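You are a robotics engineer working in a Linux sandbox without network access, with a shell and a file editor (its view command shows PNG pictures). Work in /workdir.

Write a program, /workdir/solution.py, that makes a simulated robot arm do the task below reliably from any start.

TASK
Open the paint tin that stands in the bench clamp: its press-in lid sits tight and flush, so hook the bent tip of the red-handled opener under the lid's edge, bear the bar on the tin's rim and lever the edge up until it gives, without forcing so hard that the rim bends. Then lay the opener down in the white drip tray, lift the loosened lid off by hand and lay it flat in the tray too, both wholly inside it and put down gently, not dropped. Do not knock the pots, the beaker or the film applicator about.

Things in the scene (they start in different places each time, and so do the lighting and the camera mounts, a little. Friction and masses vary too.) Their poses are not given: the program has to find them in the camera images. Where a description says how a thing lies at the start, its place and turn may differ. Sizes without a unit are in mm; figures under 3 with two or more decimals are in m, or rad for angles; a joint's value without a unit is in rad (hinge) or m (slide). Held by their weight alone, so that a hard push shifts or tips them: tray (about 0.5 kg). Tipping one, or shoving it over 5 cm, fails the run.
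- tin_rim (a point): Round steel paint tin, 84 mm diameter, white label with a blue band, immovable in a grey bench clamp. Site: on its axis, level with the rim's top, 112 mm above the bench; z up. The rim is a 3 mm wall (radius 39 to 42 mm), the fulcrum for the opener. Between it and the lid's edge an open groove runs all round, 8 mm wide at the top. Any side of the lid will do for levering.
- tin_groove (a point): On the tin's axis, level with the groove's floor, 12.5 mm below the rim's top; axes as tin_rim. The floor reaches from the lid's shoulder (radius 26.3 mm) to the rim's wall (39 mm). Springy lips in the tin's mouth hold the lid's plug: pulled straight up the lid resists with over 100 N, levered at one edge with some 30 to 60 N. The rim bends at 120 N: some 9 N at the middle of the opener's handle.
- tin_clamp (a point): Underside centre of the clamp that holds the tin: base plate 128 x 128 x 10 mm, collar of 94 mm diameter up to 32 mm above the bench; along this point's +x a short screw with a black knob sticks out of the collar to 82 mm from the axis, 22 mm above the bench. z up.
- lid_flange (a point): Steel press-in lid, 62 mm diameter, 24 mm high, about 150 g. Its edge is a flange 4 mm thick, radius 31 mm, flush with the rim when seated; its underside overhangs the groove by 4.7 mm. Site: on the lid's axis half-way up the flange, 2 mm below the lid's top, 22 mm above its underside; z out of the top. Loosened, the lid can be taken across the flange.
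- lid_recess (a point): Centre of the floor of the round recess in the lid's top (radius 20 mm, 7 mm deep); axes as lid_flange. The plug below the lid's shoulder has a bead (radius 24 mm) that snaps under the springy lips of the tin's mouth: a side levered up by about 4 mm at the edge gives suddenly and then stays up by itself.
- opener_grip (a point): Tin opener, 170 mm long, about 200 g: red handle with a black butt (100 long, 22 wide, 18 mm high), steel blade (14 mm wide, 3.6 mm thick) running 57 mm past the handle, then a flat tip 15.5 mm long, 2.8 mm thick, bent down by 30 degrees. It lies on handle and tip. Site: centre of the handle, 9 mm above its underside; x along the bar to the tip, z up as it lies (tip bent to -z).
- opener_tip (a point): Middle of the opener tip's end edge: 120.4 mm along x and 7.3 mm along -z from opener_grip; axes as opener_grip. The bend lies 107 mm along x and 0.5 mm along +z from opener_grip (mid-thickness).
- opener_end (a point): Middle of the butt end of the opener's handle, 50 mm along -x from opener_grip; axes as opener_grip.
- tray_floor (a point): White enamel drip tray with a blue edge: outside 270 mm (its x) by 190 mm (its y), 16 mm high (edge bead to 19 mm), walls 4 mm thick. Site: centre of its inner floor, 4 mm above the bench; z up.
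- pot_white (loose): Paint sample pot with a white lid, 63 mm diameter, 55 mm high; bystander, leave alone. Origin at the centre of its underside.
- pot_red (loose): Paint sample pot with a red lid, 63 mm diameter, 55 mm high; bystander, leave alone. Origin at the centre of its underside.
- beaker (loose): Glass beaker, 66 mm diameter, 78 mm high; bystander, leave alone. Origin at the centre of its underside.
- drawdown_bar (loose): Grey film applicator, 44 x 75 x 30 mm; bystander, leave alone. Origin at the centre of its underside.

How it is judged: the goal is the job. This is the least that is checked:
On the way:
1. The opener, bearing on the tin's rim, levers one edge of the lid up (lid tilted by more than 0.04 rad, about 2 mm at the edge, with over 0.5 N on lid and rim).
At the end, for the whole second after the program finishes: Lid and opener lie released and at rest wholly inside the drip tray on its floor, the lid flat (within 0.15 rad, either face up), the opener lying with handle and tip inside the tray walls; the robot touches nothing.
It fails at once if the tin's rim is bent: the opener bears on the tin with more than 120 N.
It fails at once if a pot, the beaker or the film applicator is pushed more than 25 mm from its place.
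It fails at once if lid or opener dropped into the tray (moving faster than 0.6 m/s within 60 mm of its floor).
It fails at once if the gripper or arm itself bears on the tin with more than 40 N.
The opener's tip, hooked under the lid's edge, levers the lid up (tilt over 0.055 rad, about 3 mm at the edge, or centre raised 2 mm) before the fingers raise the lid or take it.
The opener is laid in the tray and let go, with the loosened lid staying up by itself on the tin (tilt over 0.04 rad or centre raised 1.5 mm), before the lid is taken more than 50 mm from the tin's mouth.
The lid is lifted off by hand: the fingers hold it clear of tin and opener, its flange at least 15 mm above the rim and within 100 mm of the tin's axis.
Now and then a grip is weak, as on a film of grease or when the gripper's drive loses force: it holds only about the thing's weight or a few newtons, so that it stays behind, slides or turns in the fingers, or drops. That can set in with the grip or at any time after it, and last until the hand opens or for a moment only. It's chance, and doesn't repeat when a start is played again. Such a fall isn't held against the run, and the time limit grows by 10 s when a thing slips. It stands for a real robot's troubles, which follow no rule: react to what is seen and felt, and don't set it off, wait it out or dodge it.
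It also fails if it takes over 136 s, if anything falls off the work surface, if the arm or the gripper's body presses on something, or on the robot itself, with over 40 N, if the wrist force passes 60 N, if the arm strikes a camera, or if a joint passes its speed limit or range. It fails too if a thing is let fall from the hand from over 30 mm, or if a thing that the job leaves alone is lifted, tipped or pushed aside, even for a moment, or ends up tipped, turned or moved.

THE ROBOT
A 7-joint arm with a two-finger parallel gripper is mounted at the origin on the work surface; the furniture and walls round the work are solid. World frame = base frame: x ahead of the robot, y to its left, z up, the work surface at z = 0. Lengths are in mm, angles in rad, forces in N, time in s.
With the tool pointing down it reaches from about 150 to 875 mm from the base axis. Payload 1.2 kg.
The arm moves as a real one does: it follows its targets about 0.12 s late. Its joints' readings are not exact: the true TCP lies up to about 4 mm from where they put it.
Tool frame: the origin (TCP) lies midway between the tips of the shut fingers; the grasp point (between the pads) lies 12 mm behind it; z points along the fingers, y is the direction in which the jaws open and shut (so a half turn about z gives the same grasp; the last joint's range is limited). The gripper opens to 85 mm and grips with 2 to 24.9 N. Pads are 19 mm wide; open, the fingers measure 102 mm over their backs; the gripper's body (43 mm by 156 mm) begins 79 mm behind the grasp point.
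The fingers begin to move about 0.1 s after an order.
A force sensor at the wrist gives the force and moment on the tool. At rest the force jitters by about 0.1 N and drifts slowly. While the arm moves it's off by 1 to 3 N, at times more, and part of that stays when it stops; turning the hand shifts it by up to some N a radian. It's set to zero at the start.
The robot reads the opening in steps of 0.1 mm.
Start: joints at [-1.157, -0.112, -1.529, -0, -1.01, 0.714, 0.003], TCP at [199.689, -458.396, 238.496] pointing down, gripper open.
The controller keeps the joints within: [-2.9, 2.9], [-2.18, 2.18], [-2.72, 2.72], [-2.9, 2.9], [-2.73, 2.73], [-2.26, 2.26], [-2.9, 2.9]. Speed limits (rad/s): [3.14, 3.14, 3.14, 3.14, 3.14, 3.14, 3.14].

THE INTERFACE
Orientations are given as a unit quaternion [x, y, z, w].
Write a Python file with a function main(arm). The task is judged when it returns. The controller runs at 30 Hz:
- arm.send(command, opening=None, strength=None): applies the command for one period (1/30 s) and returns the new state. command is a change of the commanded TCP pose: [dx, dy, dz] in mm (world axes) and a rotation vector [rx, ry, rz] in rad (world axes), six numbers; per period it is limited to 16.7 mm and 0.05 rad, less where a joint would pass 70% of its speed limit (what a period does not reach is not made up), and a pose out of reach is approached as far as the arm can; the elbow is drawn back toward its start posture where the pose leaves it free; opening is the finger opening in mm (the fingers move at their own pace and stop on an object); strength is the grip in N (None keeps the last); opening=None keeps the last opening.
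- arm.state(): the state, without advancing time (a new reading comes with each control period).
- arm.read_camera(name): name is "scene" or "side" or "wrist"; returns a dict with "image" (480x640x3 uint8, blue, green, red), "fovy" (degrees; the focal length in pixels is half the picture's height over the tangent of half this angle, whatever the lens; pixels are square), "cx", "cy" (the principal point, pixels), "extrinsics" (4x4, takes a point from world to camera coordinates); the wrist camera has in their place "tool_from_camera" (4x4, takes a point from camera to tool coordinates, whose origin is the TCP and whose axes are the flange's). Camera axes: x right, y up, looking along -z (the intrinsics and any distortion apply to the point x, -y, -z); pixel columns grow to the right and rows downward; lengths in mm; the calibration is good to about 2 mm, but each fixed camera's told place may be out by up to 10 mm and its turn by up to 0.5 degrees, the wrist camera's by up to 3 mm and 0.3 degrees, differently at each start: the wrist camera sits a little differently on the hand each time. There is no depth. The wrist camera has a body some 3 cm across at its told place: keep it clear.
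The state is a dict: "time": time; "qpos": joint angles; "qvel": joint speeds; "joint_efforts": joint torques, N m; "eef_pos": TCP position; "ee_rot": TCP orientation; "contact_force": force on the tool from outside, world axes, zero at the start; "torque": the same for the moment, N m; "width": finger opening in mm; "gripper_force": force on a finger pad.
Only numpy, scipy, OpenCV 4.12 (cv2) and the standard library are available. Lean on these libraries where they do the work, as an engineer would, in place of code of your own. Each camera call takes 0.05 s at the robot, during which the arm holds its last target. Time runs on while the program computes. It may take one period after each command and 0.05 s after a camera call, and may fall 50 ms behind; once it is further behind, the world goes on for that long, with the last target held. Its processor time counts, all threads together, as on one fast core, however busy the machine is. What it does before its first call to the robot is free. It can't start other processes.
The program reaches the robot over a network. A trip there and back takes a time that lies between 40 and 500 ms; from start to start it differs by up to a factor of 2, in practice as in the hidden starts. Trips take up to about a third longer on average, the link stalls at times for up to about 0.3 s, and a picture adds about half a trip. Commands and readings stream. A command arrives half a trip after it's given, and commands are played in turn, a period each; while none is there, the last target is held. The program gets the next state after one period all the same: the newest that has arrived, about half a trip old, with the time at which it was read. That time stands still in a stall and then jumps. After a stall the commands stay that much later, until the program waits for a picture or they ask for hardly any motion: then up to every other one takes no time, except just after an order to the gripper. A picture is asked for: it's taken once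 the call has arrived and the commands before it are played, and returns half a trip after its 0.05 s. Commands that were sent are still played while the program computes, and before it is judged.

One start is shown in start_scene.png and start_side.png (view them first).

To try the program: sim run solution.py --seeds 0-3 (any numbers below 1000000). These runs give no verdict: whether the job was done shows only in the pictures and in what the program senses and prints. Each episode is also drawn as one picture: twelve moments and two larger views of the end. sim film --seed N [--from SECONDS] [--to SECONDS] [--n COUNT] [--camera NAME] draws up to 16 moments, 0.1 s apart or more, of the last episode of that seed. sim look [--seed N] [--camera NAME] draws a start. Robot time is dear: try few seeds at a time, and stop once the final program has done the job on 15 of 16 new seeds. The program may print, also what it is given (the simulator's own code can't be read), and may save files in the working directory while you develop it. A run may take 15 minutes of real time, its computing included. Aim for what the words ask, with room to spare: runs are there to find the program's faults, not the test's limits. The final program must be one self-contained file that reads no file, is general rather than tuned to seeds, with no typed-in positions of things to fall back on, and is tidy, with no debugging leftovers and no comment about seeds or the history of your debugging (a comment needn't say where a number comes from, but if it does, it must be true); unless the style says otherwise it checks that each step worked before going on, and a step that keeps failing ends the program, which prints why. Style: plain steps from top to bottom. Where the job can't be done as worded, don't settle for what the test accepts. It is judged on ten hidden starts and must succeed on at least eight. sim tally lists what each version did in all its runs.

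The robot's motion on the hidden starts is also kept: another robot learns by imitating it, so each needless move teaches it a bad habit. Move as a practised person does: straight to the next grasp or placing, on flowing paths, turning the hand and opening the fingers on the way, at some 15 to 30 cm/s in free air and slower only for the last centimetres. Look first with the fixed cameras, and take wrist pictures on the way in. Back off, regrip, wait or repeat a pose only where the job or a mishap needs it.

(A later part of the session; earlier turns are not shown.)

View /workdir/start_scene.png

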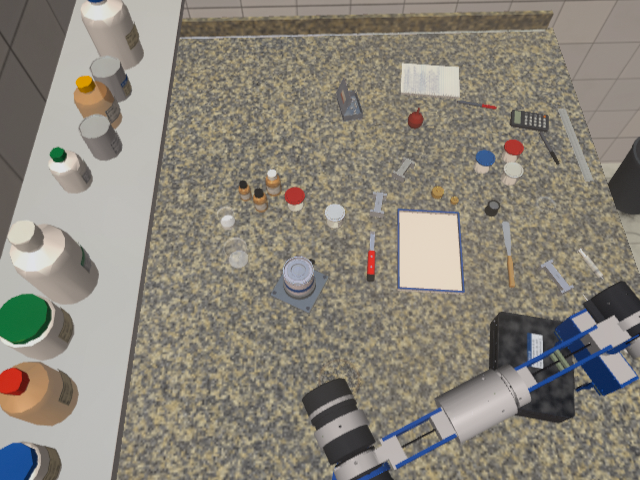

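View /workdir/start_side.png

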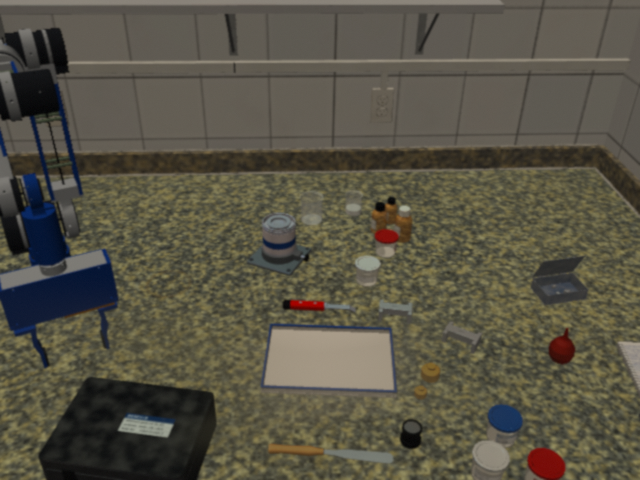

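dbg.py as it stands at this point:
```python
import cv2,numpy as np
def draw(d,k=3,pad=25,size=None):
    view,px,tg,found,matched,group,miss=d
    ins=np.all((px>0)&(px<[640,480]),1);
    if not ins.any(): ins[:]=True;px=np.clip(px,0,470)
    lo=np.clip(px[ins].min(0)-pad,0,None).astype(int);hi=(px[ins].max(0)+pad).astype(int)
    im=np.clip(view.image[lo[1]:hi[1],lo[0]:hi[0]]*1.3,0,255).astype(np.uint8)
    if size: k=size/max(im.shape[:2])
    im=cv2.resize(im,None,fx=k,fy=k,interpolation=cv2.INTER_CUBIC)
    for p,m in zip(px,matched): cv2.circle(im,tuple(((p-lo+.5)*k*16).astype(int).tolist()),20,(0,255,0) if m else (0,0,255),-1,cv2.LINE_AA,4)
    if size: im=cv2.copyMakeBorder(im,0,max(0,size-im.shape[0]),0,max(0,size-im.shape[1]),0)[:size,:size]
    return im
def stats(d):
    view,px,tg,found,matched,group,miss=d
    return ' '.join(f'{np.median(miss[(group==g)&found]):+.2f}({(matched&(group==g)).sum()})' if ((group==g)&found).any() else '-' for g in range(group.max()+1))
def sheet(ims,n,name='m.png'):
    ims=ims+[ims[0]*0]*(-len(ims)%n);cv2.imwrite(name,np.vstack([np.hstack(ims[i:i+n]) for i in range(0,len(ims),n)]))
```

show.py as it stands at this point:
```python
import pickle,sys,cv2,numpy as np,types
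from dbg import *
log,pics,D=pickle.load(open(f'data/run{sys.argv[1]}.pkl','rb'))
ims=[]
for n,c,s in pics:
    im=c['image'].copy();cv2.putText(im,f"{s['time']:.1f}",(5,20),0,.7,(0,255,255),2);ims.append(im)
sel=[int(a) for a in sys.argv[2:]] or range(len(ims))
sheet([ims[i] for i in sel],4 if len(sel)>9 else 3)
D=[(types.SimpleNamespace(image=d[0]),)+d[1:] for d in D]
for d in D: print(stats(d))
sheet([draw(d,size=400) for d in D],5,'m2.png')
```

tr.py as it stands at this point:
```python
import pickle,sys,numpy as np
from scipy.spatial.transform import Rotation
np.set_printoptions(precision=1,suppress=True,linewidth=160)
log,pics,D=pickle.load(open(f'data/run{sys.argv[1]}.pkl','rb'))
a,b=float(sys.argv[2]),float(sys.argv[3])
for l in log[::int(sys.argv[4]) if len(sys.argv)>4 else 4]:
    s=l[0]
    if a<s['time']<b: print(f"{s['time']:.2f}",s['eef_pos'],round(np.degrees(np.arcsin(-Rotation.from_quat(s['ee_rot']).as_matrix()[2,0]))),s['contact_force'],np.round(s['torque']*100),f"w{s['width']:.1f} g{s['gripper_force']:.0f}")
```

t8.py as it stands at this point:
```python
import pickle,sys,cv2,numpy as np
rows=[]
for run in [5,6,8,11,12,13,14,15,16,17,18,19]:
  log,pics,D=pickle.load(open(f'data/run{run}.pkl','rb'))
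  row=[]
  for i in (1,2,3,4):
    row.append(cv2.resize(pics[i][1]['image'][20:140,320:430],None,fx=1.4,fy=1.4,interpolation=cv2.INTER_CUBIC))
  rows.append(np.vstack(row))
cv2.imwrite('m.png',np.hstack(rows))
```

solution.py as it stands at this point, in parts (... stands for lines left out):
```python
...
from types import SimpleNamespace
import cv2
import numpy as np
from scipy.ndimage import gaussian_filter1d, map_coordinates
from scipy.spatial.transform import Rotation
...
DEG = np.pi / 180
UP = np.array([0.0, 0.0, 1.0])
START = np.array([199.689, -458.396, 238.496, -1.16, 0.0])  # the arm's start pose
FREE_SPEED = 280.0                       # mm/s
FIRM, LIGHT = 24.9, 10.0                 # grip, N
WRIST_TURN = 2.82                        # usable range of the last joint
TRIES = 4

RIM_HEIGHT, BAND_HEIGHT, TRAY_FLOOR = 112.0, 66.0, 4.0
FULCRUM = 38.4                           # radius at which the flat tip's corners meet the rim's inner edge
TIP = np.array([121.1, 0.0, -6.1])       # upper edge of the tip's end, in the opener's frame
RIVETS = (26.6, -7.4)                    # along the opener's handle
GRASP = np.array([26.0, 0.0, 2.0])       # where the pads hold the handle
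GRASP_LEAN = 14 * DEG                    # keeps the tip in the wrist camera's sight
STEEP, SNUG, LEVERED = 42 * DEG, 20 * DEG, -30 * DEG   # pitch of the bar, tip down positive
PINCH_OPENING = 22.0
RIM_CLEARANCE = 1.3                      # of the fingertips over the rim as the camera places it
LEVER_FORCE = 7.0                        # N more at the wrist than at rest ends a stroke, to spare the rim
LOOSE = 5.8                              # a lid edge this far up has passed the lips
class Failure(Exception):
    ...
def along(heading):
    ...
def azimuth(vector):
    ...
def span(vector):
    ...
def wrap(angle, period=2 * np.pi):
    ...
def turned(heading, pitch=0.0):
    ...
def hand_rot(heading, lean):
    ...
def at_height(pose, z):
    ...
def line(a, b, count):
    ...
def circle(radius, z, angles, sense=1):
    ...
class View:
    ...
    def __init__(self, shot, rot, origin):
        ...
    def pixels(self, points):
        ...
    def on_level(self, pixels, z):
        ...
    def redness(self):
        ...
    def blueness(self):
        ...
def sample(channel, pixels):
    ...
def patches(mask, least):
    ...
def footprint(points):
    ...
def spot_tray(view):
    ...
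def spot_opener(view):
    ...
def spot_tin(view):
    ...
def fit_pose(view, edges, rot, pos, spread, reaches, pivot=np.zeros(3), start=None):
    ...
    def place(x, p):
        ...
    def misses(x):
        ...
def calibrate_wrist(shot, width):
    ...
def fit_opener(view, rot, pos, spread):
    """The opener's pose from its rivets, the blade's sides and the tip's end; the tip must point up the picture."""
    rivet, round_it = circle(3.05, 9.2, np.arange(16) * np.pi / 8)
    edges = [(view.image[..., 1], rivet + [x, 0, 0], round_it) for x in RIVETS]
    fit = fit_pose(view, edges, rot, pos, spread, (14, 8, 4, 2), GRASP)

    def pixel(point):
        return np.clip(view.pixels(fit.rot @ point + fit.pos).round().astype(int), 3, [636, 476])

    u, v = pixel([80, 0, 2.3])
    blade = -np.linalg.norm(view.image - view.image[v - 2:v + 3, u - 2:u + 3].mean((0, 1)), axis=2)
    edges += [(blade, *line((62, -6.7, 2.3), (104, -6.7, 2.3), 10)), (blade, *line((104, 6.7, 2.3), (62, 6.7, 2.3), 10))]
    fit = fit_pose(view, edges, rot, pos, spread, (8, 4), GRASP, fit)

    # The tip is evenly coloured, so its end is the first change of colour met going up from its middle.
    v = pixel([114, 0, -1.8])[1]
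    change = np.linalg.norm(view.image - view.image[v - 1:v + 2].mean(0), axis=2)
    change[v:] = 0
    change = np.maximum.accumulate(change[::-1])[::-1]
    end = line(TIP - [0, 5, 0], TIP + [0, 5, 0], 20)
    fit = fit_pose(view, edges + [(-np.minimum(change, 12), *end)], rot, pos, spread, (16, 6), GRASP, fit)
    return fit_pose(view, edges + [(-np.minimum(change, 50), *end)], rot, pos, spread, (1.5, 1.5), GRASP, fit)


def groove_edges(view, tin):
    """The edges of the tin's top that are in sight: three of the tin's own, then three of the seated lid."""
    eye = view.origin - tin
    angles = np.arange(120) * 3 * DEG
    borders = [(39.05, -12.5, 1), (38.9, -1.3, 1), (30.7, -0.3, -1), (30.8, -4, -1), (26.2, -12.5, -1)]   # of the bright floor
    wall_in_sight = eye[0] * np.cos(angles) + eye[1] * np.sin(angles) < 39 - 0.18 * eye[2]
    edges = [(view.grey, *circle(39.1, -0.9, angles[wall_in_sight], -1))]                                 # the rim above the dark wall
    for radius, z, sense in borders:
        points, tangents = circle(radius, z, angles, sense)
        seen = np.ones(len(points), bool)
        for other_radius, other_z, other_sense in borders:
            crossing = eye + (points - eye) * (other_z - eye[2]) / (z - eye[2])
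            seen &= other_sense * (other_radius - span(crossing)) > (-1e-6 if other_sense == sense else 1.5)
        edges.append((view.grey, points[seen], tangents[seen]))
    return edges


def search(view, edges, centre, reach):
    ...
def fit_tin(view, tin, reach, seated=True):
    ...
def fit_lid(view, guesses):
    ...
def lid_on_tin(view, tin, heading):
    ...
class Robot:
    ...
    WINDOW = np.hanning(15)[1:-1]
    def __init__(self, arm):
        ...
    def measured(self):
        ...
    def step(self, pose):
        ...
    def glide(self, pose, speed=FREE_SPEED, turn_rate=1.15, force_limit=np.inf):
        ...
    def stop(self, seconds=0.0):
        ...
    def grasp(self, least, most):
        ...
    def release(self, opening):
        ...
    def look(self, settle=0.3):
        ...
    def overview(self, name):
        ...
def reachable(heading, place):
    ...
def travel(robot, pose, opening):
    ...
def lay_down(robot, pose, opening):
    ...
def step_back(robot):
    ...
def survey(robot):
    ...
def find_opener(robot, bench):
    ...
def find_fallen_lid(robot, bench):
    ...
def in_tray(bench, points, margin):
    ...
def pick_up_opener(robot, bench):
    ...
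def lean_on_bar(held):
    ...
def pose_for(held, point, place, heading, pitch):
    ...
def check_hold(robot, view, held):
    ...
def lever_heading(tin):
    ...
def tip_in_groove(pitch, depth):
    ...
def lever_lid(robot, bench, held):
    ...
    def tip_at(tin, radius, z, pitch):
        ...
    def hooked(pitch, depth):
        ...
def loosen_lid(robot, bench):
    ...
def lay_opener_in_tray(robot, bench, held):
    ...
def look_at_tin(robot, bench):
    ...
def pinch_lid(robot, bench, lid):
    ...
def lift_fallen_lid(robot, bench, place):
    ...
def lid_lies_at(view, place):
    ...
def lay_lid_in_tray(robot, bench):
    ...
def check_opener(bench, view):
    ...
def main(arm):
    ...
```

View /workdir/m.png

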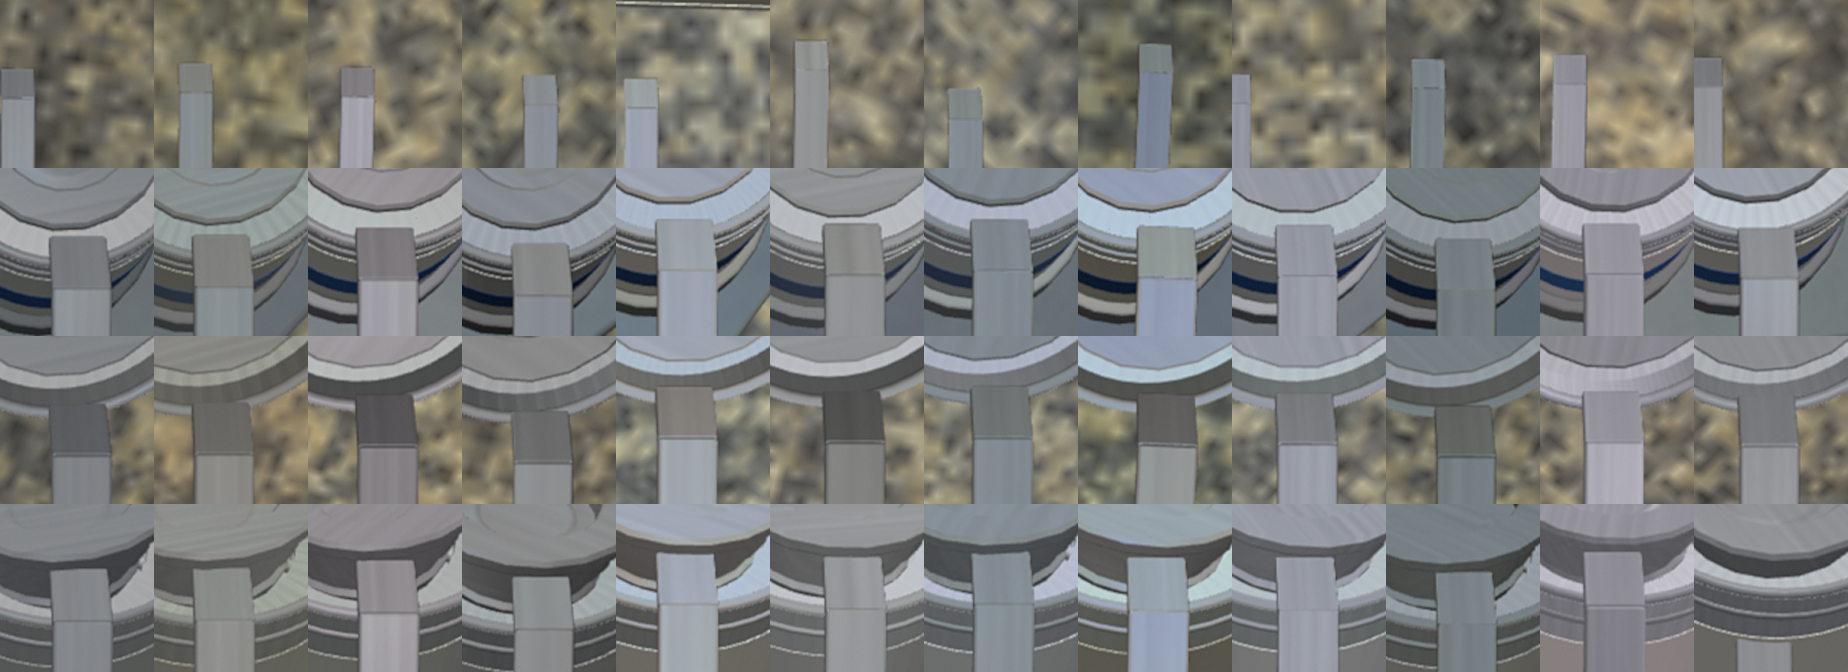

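```bash
cd /workdir; python3 - <<'E'
s=open('solution.py').read()
a=s.index("    # The tip is evenly coloured");b=s.index("def groove_edges")
s=s[:a]+'''    # The tip is evenly coloured, so its end and its bend are the first changes of colour met going out from its middle.
    # The end can merge with what lies behind it, so the bend leads wherever it shows.
    u, v = pixel([114, 0, -1.8])
    change = np.linalg.norm(view.image - view.image[v - 1:v + 2].mean(0), axis=2)
    change = np.vstack([np.maximum.accumulate(change[v::-1])[::-1], np.maximum.accumulate(change[v + 1:])])
    borders = [line(TIP - [0, 5, 0], TIP + [0, 5, 0], 15)]
    if change[pixel([98, 0, 2.3])[1], u] > 15:
        borders.append(line(BEND + [0, 5, 0], BEND - [0, 5, 0], 10))
    fit = fit_pose(view, edges + [(-np.minimum(change, 12), *borders[-1])], rot, pos, spread, (16, 6), GRASP, fit)
    return fit_pose(view, edges + [(-np.minimum(change, 50), *border) for border in borders], rot, pos, spread, (1.5, 1.5), GRASP, fit)


'''+s[b:]
s=s.replace("RIVETS = (","BEND = np.array([107.4, 0.0, 2.1])       # and of the bend\nRIVETS = (")
s=s.replace("the blade's sides and the tip's end;","the blade's sides and the tip;")
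open('solution.py','w').write(s)
E
cat > t9.py <<'E'
import dev
from dev import *
from dbg import *
import pickle,sys,time,io,contextlib
np.set_printoptions(precision=2,suppress=True,linewidth=160)
dev._A[0]=SimpleNamespace(state=lambda:{'time':0})
for run in map(int,sys.argv[1:]):
  log,pics,D=pickle.load(open(f'data/run{run}.pkl','rb'));print('run',run)
  with contextlib.redirect_stdout(io.StringIO()): r,o=calibrate_wrist(pics[1][1],pics[1][2]['width'])
  hand=hand_rot(0,GRASP_LEAN);rot=hand.T;pos=np.array([0,0,-8])-rot@GRASP
  for i in (2,3,4):
    v=View(pics[i][1],r,o)
    with contextlib.redirect_stdout(io.StringIO()): f=fit_opener(v,rot,pos,[2, 1, 0.7, 0.01, 0.04, 0.02])
    print(i,f'{f.share:.2f} lean {lean_on_bar(f)/DEG:.1f}',(f.rot@TIP+f.pos-rot@TIP-pos)@rot,stats(DBG[-1]))
    if i==2: rot,pos=f.rot,f.pos
E
python3 mk.py; python3 t9.py 5 6 8 11 12 13 14 15 16 17 18 19
```

```text
run 5
2 0.87 lean 14.3 [-0.1   0.26 -1.85] -0.08(16) -0.12(16) -0.29(10) -0.28(10) -0.02(15) +2.27(0)
3 0.83 lean 13.8 [ 0.32 -0.01  0.84] +0.04(16) +0.02(16) -0.58(10) -0.21(10) -1.50(2) -0.05(10)
4 1.00 lean 13.3 [ 0.21 -0.16  1.65] -0.05(16) +0.04(16) -0.14(10) -0.06(10) -0.08(15) -0.34(10)
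run 6
2 0.91 lean 13.9 [-0.41  0.1  -0.65] -0.04(16) +0.03(16) -0.45(9) -0.47(10) +0.07(15) +0.96(4)
3 0.83 lean 13.8 [ 0.27 -0.03  0.27] -0.01(16) -0.02(16) -0.65(8) -0.35(10) -1.41(4) -0.15(10)
4 0.97 lean 13.2 [ 0.09 -0.16  1.06] -0.10(16) +0.05(16) -0.06(10) -0.10(10) -0.42(13) -0.56(10)
run 8
2 0.78 lean 14.0 [ 0.03  0.24 -0.21] -0.01(16) -0.00(16) -0.89(9) -0.60(10) -1.50(0) -0.29(9)
3 0.96 lean 14.3 [ 0.07 -0.19 -0.69] -0.02(16) -0.04(16) -1.10(7) -0.25(10) -0.54(15) -0.48(10)
4 1.00 lean 13.3 [-0.03 -0.23  0.91] +0.02(16) +0.02(16) -0.30(10) -0.11(10) -0.10(15) -0.24(10)
run 11
2 1.00 lean 13.9 [-1.27  0.29 -1.18] +0.02(16) +0.06(16) -0.38(10) -0.45(10) +0.07(15) +0.57(10)
3 0.87 lean 13.7 [ 0.32 -0.02  0.54] +0.05(16) +0.05(16) -0.66(10) -0.40(10) -1.75(5) -0.19(10)
4 1.00 lean 13.2 [ 0.09 -0.07  1.05] +0.07(16) -0.01(16) -0.03(10) +0.02(10) -0.16(15) -0.24(10)
run 12
2 1.00 lean 13.8 [-0.54  0.13 -0.4 ] -0.02(16) -0.05(16) -0.18(10) -0.08(10) -0.02(15)
3 1.00 lean 13.9 [ 0.07 -0.06 -0.4 ] -0.03(16) -0.03(16) -0.17(10) -0.15(10) -0.11(15) -0.47(10)
4 0.88 lean 13.3 [ 0.01 -0.13  0.64] +0.04(16) +0.05(16) +0.09(10) +0.12(10) -1.30(6) -0.35(10)
run 13
2 0.97 lean 13.9 [-0.49 -0.2  -0.01] -0.00(16) -0.00(16) -0.38(10) -0.11(10) +0.09(13) +0.10(10)
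3 0.82 lean 14.0 [ 0.25 -0.1   0.01] -0.01(16) +0.07(16) -0.91(8) -0.24(10) -0.49(3) -0.16(10)
4 1.00 lean 13.4 [ 0.12 -0.13  0.84] +0.01(16) +0.03(16) +0.10(10) +0.06(10) -0.14(15) -0.39(10)
run 14
2 0.99 lean 14.1 [ 0.14 -0.03 -1.03] -0.10(16) -0.03(16) -0.17(9) -0.06(10) -0.11(15) -0.07(10)
3 0.87 lean 13.7 [0.26 0.08 0.53] -0.09(16) -0.03(16) -0.44(10) -0.13(10) -1.26(5) -0.09(10)
4 0.84 lean 12.7 [0.14 0.01 2.22] -0.05(16) +0.01(16) -0.26(10) -0.07(10) -1.62(3) -0.37(10)
run 15
2 0.99 lean 14.1 [ 1.06 -3.43 -0.73] -0.08(16) -0.03(16) -0.19(10) -0.18(10) -0.16(15) -0.17(9)
3 1.00 lean 14.1 [ 0.18 -0.07 -0.15] -0.05(16) -0.01(16) -0.33(10) -0.18(10) -0.36(15) -0.61(10)
4 1.00 lean 12.4 [0.06 2.7  2.65] +0.06(16) +0.09(16) +0.15(10) +0.16(10) -0.01(15)
run 16
2 1.00 lean 13.8 [-0.4   0.12  0.04] -0.10(16) -0.03(16) +0.17(10) +0.18(10) +0.07(15) +0.12(10)
3 0.81 lean 14.0 [ 0.18 -0.02 -0.24] -0.08(16) -0.04(16) -0.16(10) -0.08(10) -1.45(0) -0.34(10)
4 1.00 lean 12.8 [ 0.07 -0.02  1.51] +0.04(16) +0.07(16) +0.32(10) +0.13(10) -0.02(15)
run 17
2 1.00 lean 14.6 [-1.07  0.03 -2.  ] -0.13(16) -0.14(16) +0.18(10) +0.16(10) -0.09(15)
3 0.87 lean 14.0 [0.27 0.02 0.61] -0.10(16) -0.07(16) -0.51(10) -0.20(10) -1.41(5) -0.10(10)
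4 1.00 lean 13.2 [-0.07 -0.1   1.48] -0.03(16) -0.02(16) +0.30(10) +0.15(10) +0.01(15)
run 18
2 1.00 lean 14.0 [-1.73 -0.48 -1.08] +0.00(16) +0.02(16) -0.13(10) -0.36(10) -0.03(15) +0.05(10)
3 0.87 lean 13.6 [0.06 0.09 0.48] +0.04(16) +0.09(16) -0.22(10) -0.32(10) +0.09(15) +1.96(0)
4 0.91 lean 11.5 [0.4  0.14 4.2 ] +0.02(16) +0.09(16) -0.01(4) -0.05(9) -0.06(15) -0.11(10)
run 19
2 0.92 lean 14.2 [-0.9   0.18 -1.25] +0.01(16) +0.07(16) -0.37(10) -0.45(10) -0.04(14) +1.08(5)
3 0.79 lean 13.7 [ 0.25 -0.06  1.01] +0.00(16) +0.05(16) -0.99(9) -0.30(10) -1.41(0) -0.06(10)
4 0.51 lean 14.6 [-0.18  1.5  -0.27] +0.01(16) -0.53(4) -1.15(5) -0.82(9) - -1.09(5)
```

```bash
cd /workdir; python3 - <<'E'
s=open('solution.py').read()
a=s.index("    borders = [line(TIP");b=s.index("def groove_edges")
s=s[:a]+'''    end, bend = line(TIP - [0, 5, 0], TIP + [0, 5, 0], 20), line(BEND + [0, 5, 0], BEND - [0, 5, 0], 20)
    lead = bend if change[pixel([98, 0, 2.3])[1], u] > 15 else end
    fit = fit_pose(view, edges + [(-np.minimum(change, 12), *lead)], rot, pos, spread, (16, 6), GRASP, fit)
    return fit_pose(view, edges + [(-np.minimum(change, 50), *end)], rot, pos, spread, (2.5, 1.5), GRASP, fit)


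'''+s[b:]
s=s.replace("BEND = np.array([107.4, 0.0, 2.1])","BEND = np.array([107.6, 0.0, 2.0])")
open('solution.py','w').write(s)
E
python3 mk.py; python3 t9.py 5 6 8 11 12 13 14 15 16 17 18 19 | grep -v "^4"
```

```bash
cd /workdir; python3 show.py 18 2 3 4 5 6 7 >/dev/null; python3 tr.py 18 11 25 5;  python3 tr.py 16 11 16 5
```

View /workdir/m.png

```text
run 5
2 1.00 lean 14.4 [-0.08  0.25 -1.91] -0.13(16) -0.08(16) -0.28(10) -0.27(10) -0.04(20)
3 0.81 lean 14.2 [ 0.08 -0.08 -0.17] +0.07(16) +0.01(16) -0.43(10) -0.20(10) -0.01(6)
run 6
2 0.99 lean 14.0 [-0.39  0.1  -0.67] -0.06(16) +0.02(16) -0.44(9) -0.49(10) -0.01(20)
3 0.92 lean 14.1 [ 0.03 -0.11 -0.57] +0.05(16) -0.00(16) -0.54(8) -0.30(10) +0.01(16)
run 8
2 1.00 lean 14.2 [-0.22  0.17 -1.07] +0.01(16) -0.00(16) -0.72(10) -0.57(10) -0.01(20)
3 0.99 lean 14.1 [ 0.16 -0.08  0.1 ] +0.02(16) +0.01(16) -1.01(9) -0.33(10) -0.01(20)
run 11
2 1.00 lean 14.1 [-1.21  0.27 -1.29] -0.10(16) +0.03(16) -0.39(10) -0.45(10) -0.05(20)
3 0.94 lean 14.1 [-0.05 -0.09 -0.56] +0.09(16) +0.07(16) -0.45(10) -0.39(10) -0.00(16)
run 12
2 1.00 lean 13.8 [-0.54  0.13 -0.4 ] -0.03(16) -0.05(16) -0.19(10) -0.08(10) -0.02(20)
3 1.00 lean 13.7 [ 0.   -0.05 -0.3 ] -0.00(16) -0.01(16) -0.19(10) -0.15(10) -0.02(20)
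run 13
2 0.97 lean 13.9 [-0.46 -0.2   0.01] -0.02(16) -0.02(16) -0.40(10) -0.12(10) +0.06(18)
3 0.78 lean 14.1 [ 0.07 -0.14 -0.5 ] -0.00(16) +0.08(16) -0.78(8) -0.23(10) -0.06(6)
run 14
2 0.99 lean 14.0 [ 0.12 -0.03 -0.99] -0.10(16) -0.02(16) -0.19(9) -0.05(10) -0.06(20)
3 0.86 lean 13.9 [ 0.12  0.02 -0.15] -0.06(16) -0.03(16) -0.27(10) -0.09(10) +0.05(10)
run 15
2 1.00 lean 14.0 [ 1.02 -3.43 -0.72] -0.06(16) -0.01(16) -0.19(10) -0.18(10) -0.03(20)
3 1.00 lean 14.0 [ 0.13 -0.08 -0.16] -0.02(16) +0.02(16) -0.35(10) -0.16(10) -0.01(20)
run 16
2 1.00 lean 13.9 [-0.36  0.12 -0.01] -0.07(16) -0.07(16) +0.16(10) +0.18(10) +0.00(20)
3 1.00 lean 14.3 [-0.1  -0.12 -1.08] +0.00(16) -0.01(16) -0.08(10) -0.01(10) +0.01(20)
run 17
2 1.00 lean 14.4 [-1.08  0.02 -1.97] -0.12(16) -0.09(16) +0.19(10) +0.20(10) -0.06(20)
3 0.93 lean 14.2 [ 0.05 -0.06 -0.34] -0.02(16) -0.04(16) -0.28(10) -0.15(10) +0.03(15)
run 18
2 1.00 lean 14.1 [-1.72 -0.48 -1.1 ] -0.01(16) +0.01(16) -0.14(10) -0.34(10) -0.04(20)
3 1.00 lean 13.6 [0.07 0.09 0.47] +0.03(16) +0.09(16) -0.22(10) -0.32(10) +0.02(20)
run 19
2 0.99 lean 14.2 [-0.88  0.18 -1.27] -0.01(16) +0.07(16) -0.37(10) -0.45(10) -0.05(19)
3 0.72 lean 14.1 [ 0.02 -0.15 -0.04] +0.02(16) +0.06(16) -0.83(10) -0.24(10) -
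```

```text
11.43 [385.4   8.  181.2] -28 [-0.6 -1.  -1.5] [ 26. -29.   1.] w21.8 g25
11.63 [385.7   8.  181.2] -28 [-1.  -1.1 -1.9] [ 26. -28.   1.] w21.8 g25
11.78 [386.1   8.  181.1] -28 [-0.9 -1.  -1.9] [ 26. -29.   1.] w21.8 g25
11.97 [385.5   7.7 181.3] -28 [-0.9 -1.  -2.1] [ 26. -30.   1.] w21.8 g25
12.13 [385.2   7.5 180.1] -28 [-1.  -0.8 -1.3] [ 26. -30.   1.] w21.8 g25
12.30 [385.    8.  175.3] -28 [-0.6 -1.  -1.4] [ 27. -31.   2.] w21.8 g25
12.47 [385.6   9.7 169.5] -28 [-0.8 -0.8 -1.2] [ 31. -37.   2.] w21.8 g25
12.59 [384.5  10.  165. ] -26 [-0.2  0.1 -2. ] [ 44. -48.   1.] w21.8 g25
12.78 [382.9   8.1 161.8] -24 [-0.4  0.1 -1.1] [ 40. -42.   1.] w21.8 g25
12.96 [379.9   5.2 156.1] -19 [ 0.1  0.2 -1.2] [ 37. -39.   1.] w21.8 g25
13.11 [377.8   3.2 150.7] -15 [ 0.3 -0.5 -1.1] [ 32. -38.   1.] w21.8 g25
13.28 [375.8   1.4 144.4] -10 [ 0.   0.1 -0.8] [ 28. -40.  -1.] w21.8 g25
13.43 [374.   -0.  138.5] -6 [ 0.3 -0.3 -0.6] [ 26. -42.  -2.] w21.8 g25
13.62 [372.3  -1.4 131.8] -1 [ 1.  -0.7 -0.4] [ 20. -45.  -5.] w21.8 g25
13.80 [371.1  -2.4 125. ] 4 [ 1.2 -0.5 -0.3] [ 13. -45. -10.] w21.8 g25
13.95 [370.4  -2.9 119.4] 8 [ 1.3 -1.  -0.7] [  8. -42. -12.] w21.8 g25
14.12 [370.   -3.1 112.7] 12 [ 1.  -0.6  0.5] [  6. -36. -13.] w21.8 g25
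14.30 [370.2  -3.2 105.9] 17 [ 0.1 -0.7  1.4] [ 10. -33. -12.] w21.8 g25
14.42 [370.6  -3.1 101.4] 20 [ 0.5 -1.2  1.3] [ 16. -37. -12.] w21.8 g25
14.60 [371.4  -2.4  94.3] 25 [ 0.  -0.6  1.6] [ 17. -33. -12.] w21.8 g25
14.78 [372.8  -1.3  87.2] 30 [-0.4 -0.8  2.4] [ 16. -24.  -7.] w21.8 g25
14.92 [374.1  -0.3  82.1] 34 [-1.3 -0.6  1.8] [ 17. -21.  -3.] w21.8 g25
15.13 [376.6   1.9  74.4] 39 [-0.8 -0.3  1.9] [ 19. -20.   0.] w21.8 g25
15.88 [380.2   4.   67.7] 43 [-5.6 -3.8 -1.2] [-50.  71.  17.] w21.8 g25
15.88 [380.2   4.   67.7] 43 [-5.6 -3.8 -1.2] [-50.  71.  17.] w21.8 g25
16.18 [380.2   4.   67.7] 43 [-5.5 -4.  -1.2] [-49.  70.  16.] w21.8 g25
16.40 [380.3   4.2  67.4] 43 [-5.  -3.7 -1.1] [-51.  67.  11.] w21.8 g25
16.57 [379.3   4.4  67.9] 43 [-2.4 -2.4 -1.6] [-36.  40.  -1.] w21.8 g25
16.72 [375.7   3.2  71.1] 41 [-0.6 -1.1 -2.8] [-39.  45.   0.] w21.8 g25
16.90 [369.   -1.   77.4] 37 [-1.  -0.8 -2.5] [-41.  47.   1.] w21.8 g25
17.04 [360.8  -5.9  88.4] 33 [-1.7 -1.3 -2.8] [-34.  45.   5.] w21.8 g25
17.23 [359.7 -21.8 106.6] 28 [-2.7 -0.6 -2.8] [-24.  46.   7.] w21.8 g25
17.32 [368.4 -38.8 114. ] 26 [-1.7 -1.2 -3.1] [-25.  38.   3.] w21.8 g25
17.56 [399.4 -89.6 125.1] 23 [-0.7 -0.8 -1.6] [-19.  32.   0.] w21.8 g25
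17.69 [ 417.3 -118.5  117.5] 21 [-1.2 -0.7 -2.9] [-16.  32.   1.] w21.8 g25
17.87 [ 440.1 -156.    97.6] 18 [-1.8  1.1 -1.8] [-10.  32.   1.] w21.8 g25
18.04 [ 463.8 -193.9   77. ] 16 [-1.  -0.1 -1.1] [-6. 31.  1.] w21.8 g25
18.23 [ 486.7 -230.6   55. ] 14 [ 0.1 -0.9 -2.6] [-8. 20. -1.] w21.9 g10
18.35 [ 492.7 -245.2   37.3] 13 [-0.6 -2.2 -2.8] [-16.  26.  -3.] w21.9 g10
18.55 [ 499.8 -250.    19. ] 14 [-1.  -0.3 -3.1] [-3. 21.  0.] w21.9 g10
18.73 [ 499.2 -250.9   10.5] 14 [-0.8 -0.  -1.4] [ 6. 29. -1.] w21.9 g10
18.88 [ 499.5 -251.4    9.2] 14 [-0.8  0.3 -1.2] [11. 31. -1.] w21.9 g10
19.07 [ 499.5 -254.3    9.3] 14 [-0.9 -0.1 -0.1] [ 1. 16.  1.] w34.0 g0
19.23 [ 498.3 -255.5    8.9] 14 [-1.1 -0.3 -0. ] [ 0. 15.  1.] w39.8 g0
19.39 [ 494.5 -254.6   10.2] 13 [-0.9 -0.4 -1.3] [-1. 16.  1.] w40.0 g0
19.52 [ 493.7 -252.1   24.6] 13 [-1.1 -0.3 -0.4] [-3. 14.  1.] w30.0 g0
19.73 [ 491.6 -224.8   62.4] 12 [-0.4 -0.6  1.1] [-2. 14.  0.] w22.1 g0
19.87 [ 488.  -193.4   83.8] 11 [-0.2  0.5  0.3] [ 6. 10.  1.] w22.0 g0
20.07 [ 481.7 -144.3  115.4] 9 [-2.4 -0.9  0.4] [ 3. 10.  1.] w22.0 g0
20.23 [ 475.7 -108.5  137.7] 7 [-0.3 -1.   1.1] [2. 8. 1.] w22.0 g0
20.40 [468.1 -64.9 149.1] 5 [-0.1 -0.7  0.6] [2. 7. 1.] w22.0 g0
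20.56 [460.5 -22.6 152.1] 4 [ 0.4  0.6 -1.1] [2. 5. 0.] w22.0 g0
20.73 [452.9  24.8 154.8] 2 [-0.6  0.7  0.8] [3. 4. 1.] w22.0 g0
20.88 [447.7  53.9 155.9] 0 [-0.2  1.1 -0.4] [4. 3. 1.] w22.0 g0
21.55 [446.5  60.4 156. ] 0 [-0.6 -0.1  0.1] [1. 2. 1.] w22.0 g0
21.65 [446.6  60.2 156. ] 0 [-0.8  0.   0.3] [1. 2. 1.] w22.0 g0
21.86 [446.6  60.  156. ] 0 [-0.5 -0.1  0.2] [1. 2. 1.] w22.0 g0
22.04 [447.7  59.8 155.5] 0 [-1.1 -0.3  0.5] [1. 5. 1.] w22.0 g0
22.19 [451.5  59.  147.4] 0 [-1.1  0.1  0.2] [1. 3. 0.] w22.0 g0
22.38 [450.7  57.  132.1] 0 [-1.4 -0.2 -0.2] [0. 3. 0.] w22.0 g0
22.52 [450.8  56.  123.8] 0 [-0.5  0.3 -0.1] [1. 3. 1.] w22.0 g0
22.72 [449.7  55.4 115.2] 0 [-0.7  0.3  0.3] [1. 1. 1.] w22.0 g0
22.88 [449.3  55.5 112.7] 0 [-0.6  0.1  0.2] [2. 2. 1.] w22.0 g0
23.04 [449.4  56.2 112.5] 0 [-1.4 -1.2  2.4] [ -4. -13.   1.] w10.7 g28
23.22 [449.2  56.2 112.6] 0 [-1.2 -0.6  3.2] [-5. -0. -0.] w10.5 g28
23.35 [449.2  56.2 112.6] 0 [-1.3 -0.1  3.1] [ 6.  0. -0.] w10.5 g28
23.52 [449.3  56.2 112.6] 0 [-1.5 -0.1  3.1] [ 7.  3. -1.] w10.5 g28
23.71 [449.1  56.3 112.6] 0 [-1.3  0.1  3.2] [13. -2.  1.] w10.4 g31
23.86 [449.1  56.6 113.5] 0 [ 0.9  0.3 -1.1] [ 16. -29.   1.] w10.4 g29
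24.05 [446.4  57.3 127.7] 0 [-1.6  0.9  0.5] [11.  4.  1.] w2.5 g0
24.21 [449.7  51.6 146.4] 0 [-0.8  0.5  0.1] [2. 2. 3.] w0.5 g0
24.35 [453.8  27.4 155.5] 0 [-0.1  0.5  1. ] [5. 2. 1.] w0.5 g0
24.55 [459.5 -24.5 154.1] 0 [-0.2 -0.2 -1. ] [ 1. -1.  0.] w9.5 g0
24.68 [457.  -59.5 152.5] 0 [0.1 0.3 0.2] [ 2. -3. -0.] w26.2 g0
24.88 [ 433.2 -104.5  158.3] 0 [ 0.2 -1.4  0.1] [-2.  2.  1.] w52.2 g0
11.14 [414.1  66.9 181.6] -28 [-1.8 -0.3 -1.3] [ 27. -32.   4.] w21.8 g25
11.32 [413.7  66.6 181.6] -28 [-1.8 -0.2 -1.3] [ 27. -32.   3.] w21.8 g25
11.47 [413.6  66.6 181.6] -28 [-1.4 -0.5 -1.5] [ 27. -32.   4.] w21.8 g25
11.66 [414.5  66.6 181.1] -28 [-1.3 -0.5 -1.4] [ 26. -32.   4.] w21.8 g25
11.81 [414.   67.  178.4] -28 [-1.6 -0.4 -1.6] [ 28. -31.   4.] w21.8 g25
11.97 [413.1  67.2 175.2] -28 [-1.3 -0.8 -1.3] [ 27. -31.   5.] w21.8 g25
12.16 [413.7  68.2 170.3] -27 [-0.9 -0.1 -1.4] [ 27. -30.   4.] w21.8 g25
12.32 [414.   68.2 164.3] -25 [-0.9 -0.  -1.2] [ 26. -31.   4.] w21.8 g25
12.47 [409.6  65.4 160.1] -22 [-1.3 -0.9 -1.3] [ 25. -30.   4.] w21.8 g25
12.65 [406.5  62.9 153.6] -17 [-1.2  0.  -0.9] [ 24. -29.   4.] w21.8 g25
12.82 [404.4  61.1 147.2] -12 [-1.1 -0.6 -1.2] [ 22. -27.   4.] w21.8 g25
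12.98 [402.6  59.6 140.7] -8 [-1.1 -0.1 -1.2] [ 20. -25.   4.] w21.8 g25
13.17 [400.9  58.3 133.7] -3 [-1.4  0.1 -0.2] [ 17. -21.   3.] w21.8 g25
13.32 [399.8  57.4 128.1] 1 [-0.9  0.3 -0.6] [ 12. -18.   3.] w21.8 g25
13.45 [399.1  56.8 123. ] 5 [-0.6 -0.4 -0.7] [  7. -15.   2.] w21.8 g25
13.64 [398.5  56.3 115.6] 10 [-0.9 -0.7 -0.5] [  2. -11.   0.] w21.8 g25
13.78 [398.5  56.  110.1] 14 [-0.8 -0.3 -0.6] [  7. -10.   3.] w21.8 g25
13.98 [399.2  55.7 102.3] 19 [-1.2 -0.2  0.5] [ 14. -15.   4.] w21.8 g25
14.14 [399.6  56.5  96.2] 23 [-1.6 -1.   0.7] [  8. -14.   2.] w21.8 g25
14.29 [400.7  57.4  90.4] 27 [-1.8 -0.5  0.9] [  4. -13.  -2.] w21.8 g25
14.48 [402.5  58.8  83.2] 33 [-1.6 -0.3  1.2] [  9. -11.   1.] w21.8 g25
14.63 [404.4  60.2  77.6] 37 [-1.5 -0.5  1.3] [10. -9.  5.] w21.8 g25
14.79 [406.8  61.5  72.3] 41 [-1.8 -0.1  2.1] [ 18. -13.  10.] w21.8 g25
15.51 [410.7  63.9  67.6] 44 [-3.  -1.6  0.4] [-14.  23.   5.] w21.8 g25
15.64 [410.9  64.   67.6] 44 [-3.2 -1.9  0.4] [-18.  23.   1.] w21.8 g25
15.78 [411.   64.1  67.5] 44 [-3.2 -2.3  0.6] [-16.  19.  -2.] w21.8 g25
```

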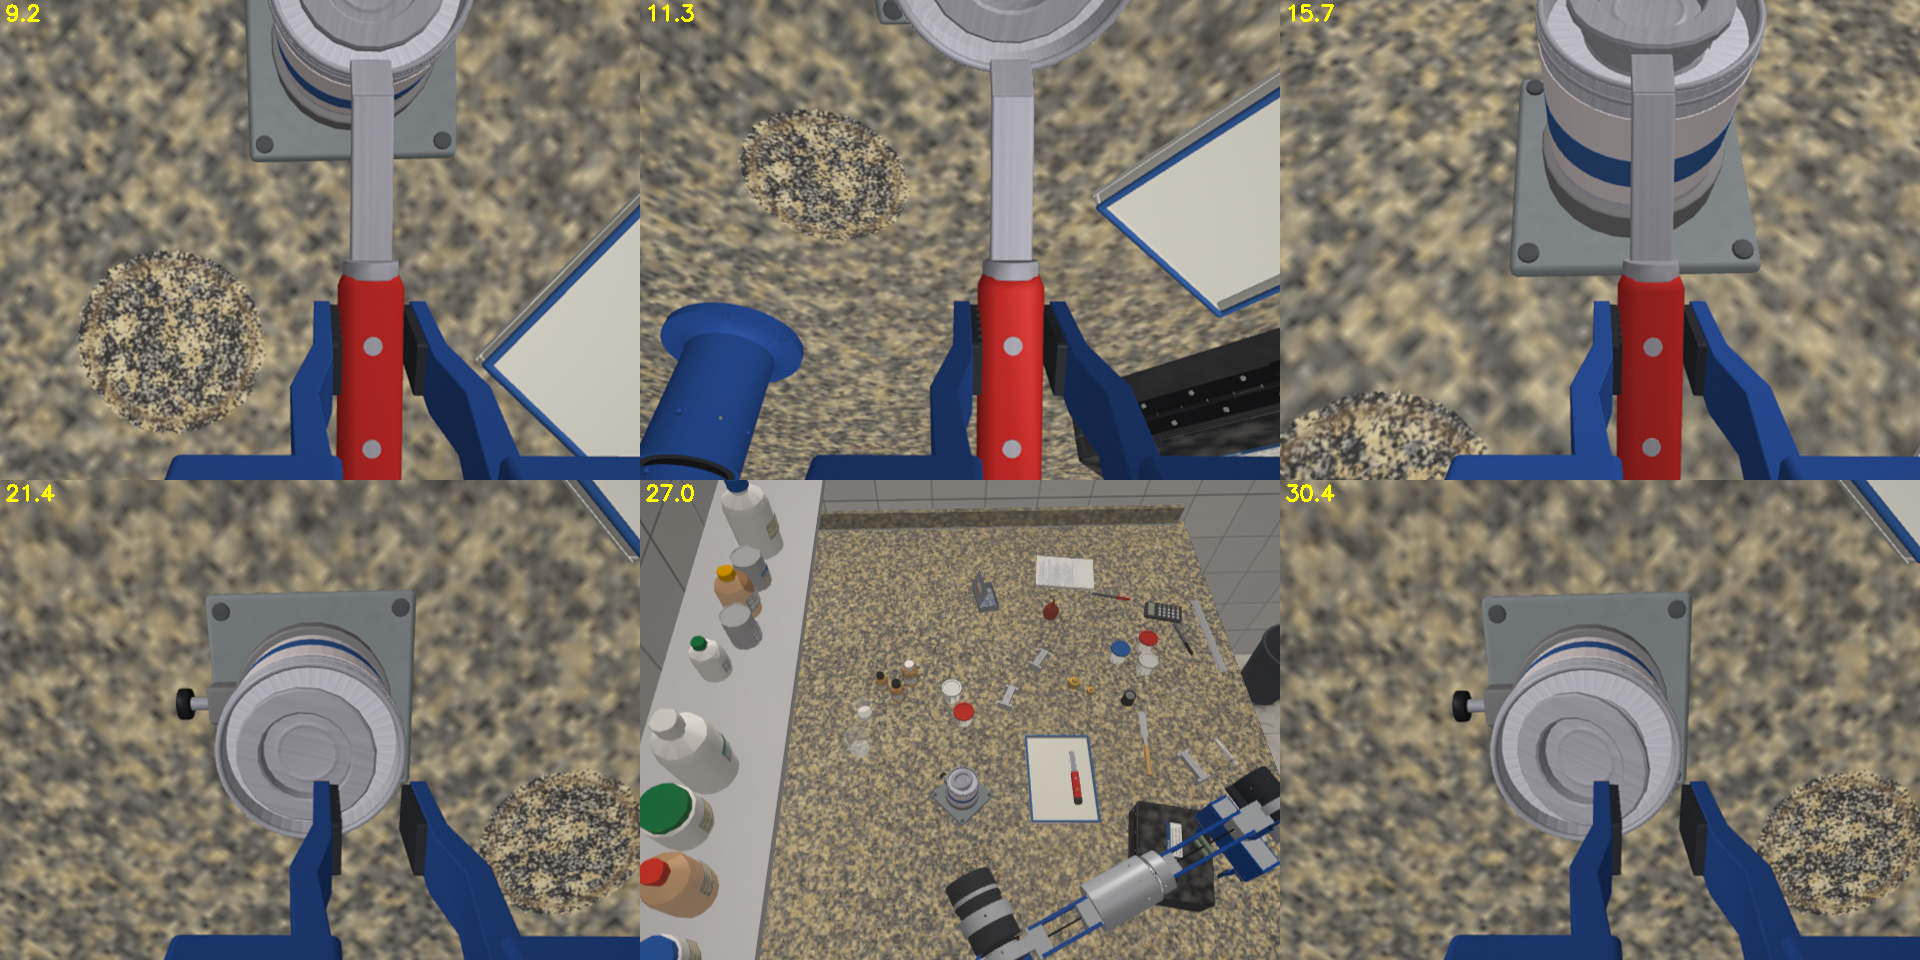

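```bash
cd /workdir; cat > t10.py <<'E'
import dev
from dev import *
from dbg import *
import pickle,sys,time,io,contextlib
np.set_printoptions(precision=1,suppress=True,linewidth=200)
dev._A[0]=SimpleNamespace(state=lambda:{'time':0})
for run in map(int,sys.argv[1:]):
  log,pics,D=pickle.load(open(f'data/run{run}.pkl','rb'))
  cmd=START[:3]+np.cumsum([l[1][:3] for l in log],0);T=np.array([l[0]['time'] for l in log])
  out=[]
  for i in (2,3,4):
    s=pics[i][2];k=np.searchsorted(T,s['time']-1e-6)-1
    R=Rotation.from_quat(s['ee_rot']).as_matrix();h=azimuth(R[:,1])-np.pi/2
    out.append((s['eef_pos']-cmd[k])@turned(h))
  print(run,'turn',round((h-azimuth(s['eef_pos']+130*along(h)))/DEG),'meas-cmd',*out,'F',(s['contact_force']-pics[3][2]['contact_force'])@turned(h))
E
python3 t10.py 5 6 8 11 12 13 14 15 16 17 18; python3 tr.py 18 22.8 24.2 1; python3 tr.py 18 31.5 33.2 2;
```

```text
5 turn 0 meas-cmd [-0.4  0.4 -0.1] [ 0.8 -1.3  0.2] [-0.5 -0.7 -0.4] F [0.1 0.2 2.5]
6 turn 0 meas-cmd [-0.1  0.3  1. ] [ 0.4 -1.6 -0.5] [ 0.1 -0.3  0.4] F [-2.   0.3  5.5]
8 turn 0 meas-cmd [-0.2  0.3 -0.1] [ 0.8 -0.4  0.2] [-0.4 -0.8 -0.4] F [-1.  -0.4  3.7]
11 turn 0 meas-cmd [-0.3  0.5 -0. ] [ 0.6 -0.6  0.3] [-0.4 -1.7 -0.3] F [-1.3  0.3  4.3]
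12 turn 20 meas-cmd [-0.4  0.2  1.1] [ 1.4  0.4 -0.4] [-0.6 -0.4 -0.3] F [-2.   0.4  4.3]
13 turn 0 meas-cmd [-0.1 -0.   0.7] [ 0.6 -1.9 -0.6] [-0.1 -1.6  0.3] F [-0.7 -0.9  4.1]
14 turn 0 meas-cmd [0.3 1.3 1.3] [ 0.5 -2.1 -0.9] [-0.3  0.   0. ] F [-2.1  0.2  4.8]
15 turn 0 meas-cmd [-0.1 -0.1  0.7] [ 0.5 -1.3 -0.3] [-0.6 -0.7 -0.6] F [-1.4 -0.4  3.1]
16 turn 23 meas-cmd [-0.6  0.2 -0.1] [-0.5  0.6  0.2] [-0.8 -0.2 -0.5] F [-1.  -0.2  1.1]
17 turn 0 meas-cmd [-0.1  0.   0.7] [ 0.2 -1.4 -0.4] [ 0.  -1.1  0.2] F [ 0.  -0.1  4.4]
18 turn 30 meas-cmd [-0.2 -0.1  0.6] [-0.4  0.6 -0. ] [-1.9  0.5 -1.6] F [-4.7  0.7  1.1]
22.81 [449.4  55.4 113.3] 0 [-0.4  0.3  0.2] [2. 2. 1.] w22.0 g0
22.84 [449.3  55.4 112.9] 0 [-0.4  0.3  0.2] [2. 2. 0.] w22.0 g0
22.88 [449.3  55.5 112.7] 0 [-0.6  0.1  0.2] [2. 2. 1.] w22.0 g0
22.91 [449.3  55.6 112.6] 0 [-0.4  0.3  0.3] [1. 2. 0.] w22.0 g0
22.94 [449.3  55.7 112.5] 0 [-0.6  0.1  0.5] [1. 2. 1.] w20.5 g0
22.98 [449.3  55.8 112.5] 0 [-0.8 -0.   0.2] [3. 1. 0.] w17.6 g0
23.01 [450.5  56.5 112.4] 0 [-0.1  1.6 -0.2] [35. -1.  4.] w14.0 g1
23.04 [449.4  56.2 112.5] 0 [-1.4 -1.2  2.4] [ -4. -13.   1.] w10.7 g28
23.07 [449.2  56.3 112.7] 0 [-1.4 -0.9  4.7] [-13.   4.  -2.] w10.5 g28
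23.11 [449.2  56.3 112.6] 0 [-1.4 -1.   3.8] [-11.   3.   0.] w10.5 g28
23.14 [449.2  56.2 112.6] 0 [-1.1  1.2  3. ] [30. -0.  1.] w10.5 g28
23.18 [449.2  56.2 112.6] 0 [-1.2  0.2  2.6] [11. -2.  0.] w10.5 g28
23.22 [449.2  56.2 112.6] 0 [-1.2 -0.6  3.2] [-5. -0. -0.] w10.5 g28
23.25 [449.2  56.2 112.6] 0 [-1.2 -0.   3.1] [ 7.  2. -0.] w10.5 g28
23.28 [449.2  56.2 112.6] 0 [-1.3  0.2  2.9] [13.  1.  0.] w10.5 g28
23.32 [449.2  56.2 112.6] 0 [-1.3 -0.2  2.8] [ 6.  0. -1.] w10.5 g28
23.35 [449.2  56.2 112.6] 0 [-1.3 -0.1  3.1] [ 6.  0. -0.] w10.5 g28
23.35 [449.2  56.2 112.6] 0 [-1.3 -0.1  3.1] [ 6.  0. -0.] w10.5 g28
23.38 [449.2  56.2 112.6] 0 [-1.3 -0.   3. ] [ 6.  1. -1.] w10.5 g28
23.41 [449.2  56.2 112.6] 0 [-1.2 -0.2  3.1] [ 7.  2. -1.] w10.5 g28
23.44 [449.2  56.2 112.6] 0 [-1.3  0.   2.9] [ 6.  1. -1.] w10.5 g28
23.49 [449.2  56.2 112.6] 0 [-1.3 -0.   3.1] [ 6.  2. -2.] w10.5 g28
23.52 [449.3  56.2 112.6] 0 [-1.5 -0.1  3.1] [ 7.  3. -1.] w10.5 g28
23.54 [449.2  56.2 112.6] 0 [-1.2  0.2  3.3] [ 7.  1. -2.] w10.5 g28
23.54 [449.2  56.2 112.6] 0 [-1.2  0.2  3.3] [ 7.  1. -2.] w10.5 g28
23.57 [449.3  56.2 112.6] 0 [-1.4 -0.3  3.1] [ 7.  2. -2.] w10.5 g28
23.61 [449.3  56.2 112.6] 0 [-1.3 -0.2  3.4] [ 7.  1. -2.] w10.5 g28
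23.71 [449.1  56.3 112.6] 0 [-1.3  0.1  3.2] [13. -2.  1.] w10.4 g31
23.74 [449.   56.4 112.6] 0 [-1.2 -0.   2.9] [10. -3.  0.] w10.4 g31
23.77 [449.   56.4 112.6] 0 [-1.   0.   2.7] [12. -2.  1.] w10.4 g31
23.81 [449.   56.4 112.7] 0 [-0.9 -0.   1.3] [15. -8.  1.] w10.4 g30
23.82 [449.   56.5 112.9] 0 [-0.  -0.1  0.3] [ 15. -19.   1.] w10.4 g30
23.86 [449.1  56.6 113.5] 0 [ 0.9  0.3 -1.1] [ 16. -29.   1.] w10.4 g29
23.89 [449.2  56.9 114.6] 0 [ 0.9  0.8 -2.6] [ 25. -32.  -2.] w10.4 g26
23.93 [449.1  57.4 116.2] 0 [ 1.5  1.  -1.3] [ 17. -33.  -2.] w10.3 g24
23.96 [448.3  57.7 118.4] 0 [ 0.9 -0.4 -0.3] [  1. -31.  -1.] w9.7 g22
23.99 [447.7  58.1 121.5] 0 [-0.2  0.6  2.2] [ 21. -15.   0.] w7.9 g22
24.05 [446.4  57.3 127.7] 0 [-1.6  0.9  0.5] [11.  4.  1.] w2.5 g0
24.08 [445.6  56.6 131.4] 0 [-0.8 -0.8 -0.3] [-2.  4.  1.] w1.3 g0
24.12 [445.7  56.1 135.4] 0 [-1.4 -1.6 -0.8] [-4.  6.  1.] w0.6 g0
24.15 [446.9  55.9 139.6] 0 [-1.8  0.8 -0.5] [12.  4.  1.] w0.5 g0
24.18 [448.5  53.8 143.6] 0 [-1.6  0.3  0.3] [5. 3. 2.] w0.5 g0
31.57 [448.   58.4 117.1] 0 [-0.6 -0.1  0.2] [1. 3. 1.] w22.0 g0
31.63 [447.8  58.3 115.2] 0 [-0.8  0.1  0.3] [1. 2. 0.] w22.0 g0
31.70 [447.7  58.3 113.7] 0 [-0.8  0.2  0.3] [2. 3. 1.] w22.0 g0
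31.77 [447.6  58.3 112.9] 0 [-0.7  0.4  0.3] [1. 3. 1.] w22.0 g0
31.85 [447.6  58.3 112.8] 0 [-0.5 -0.1  1. ] [1. 3. 1.] w22.0 g0
31.91 [448.3  58.7 112.8] 0 [-0.4  1.2  0.8] [24.  5.  2.] w19.8 g0
31.98 [449.6  59.1 113.1] 0 [-0.4  2.1  1.9] [47. -6.  6.] w13.1 g10
32.04 [448.9  59.4 113. ] 0 [-1.   2.1  3.4] [45.  9.  1.] w11.5 g22
32.11 [448.8  59.5 113. ] 0 [-1.6  2.1  2.6] [45.  7.  1.] w11.5 g23
32.17 [448.8  59.5 113. ] 0 [-1.1  2.5  3.1] [48.  7.  1.] w11.5 g23
32.23 [448.8  59.5 113. ] 0 [-1.2  2.4  3.4] [49.  7.  1.] w11.5 g23
32.32 [448.8  59.5 113. ] 0 [-0.8  2.3  3.3] [49.  2.  1.] w11.5 g23
32.38 [448.8  59.5 113. ] 0 [-0.6  2.7  3.1] [54. -1.  1.] w11.5 g23
32.42 [448.8  59.5 113. ] 0 [-0.5  3.   3. ] [59. -3.  1.] w11.5 g23
32.48 [448.7  59.5 113. ] 0 [-0.2  3.2  2.9] [63. -5.  1.] w11.5 g23
32.52 [448.7  59.5 113. ] 0 [-0.2  3.4  2.8] [67. -8.  1.] w11.5 g23
32.63 [448.7  59.4 113. ] 0 [0.6 3.8 2.3] [ 77. -21.   1.] w11.5 g23
32.68 [448.7  59.4 113. ] 0 [1. 4. 2.] [ 81. -29.   1.] w11.5 g23
32.75 [448.7  59.3 113.1] 0 [0.8 4.2 1. ] [ 82. -32.   1.] w11.5 g23
32.79 [448.8  59.3 113.4] 0 [ 1.5  3.7 -2. ] [ 83. -39.   1.] w11.5 g22
32.86 [447.5  58.4 115. ] 0 [ 0.7  2.9 -2. ] [ 64. -48.   0.] w11.4 g23
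32.96 [444.1  56.3 119.9] 0 [ 0.4  0.3 -2.3] [-3. -5.  1.] w11.2 g24
33.02 [440.5  55.2 125.5] -1 [-2.1  0.  -2.4] [-4. 19.  1.] w11.2 g23
33.07 [442.4  55.2 130.2] -1 [-0.4 -0.  -2.4] [-3.  5.  1.] w11.2 g23
33.13 [447.3  55.5 139.3] 0 [ 0.6  0.5 -1.2] [ 2. -2.  1.] w11.2 g23
```

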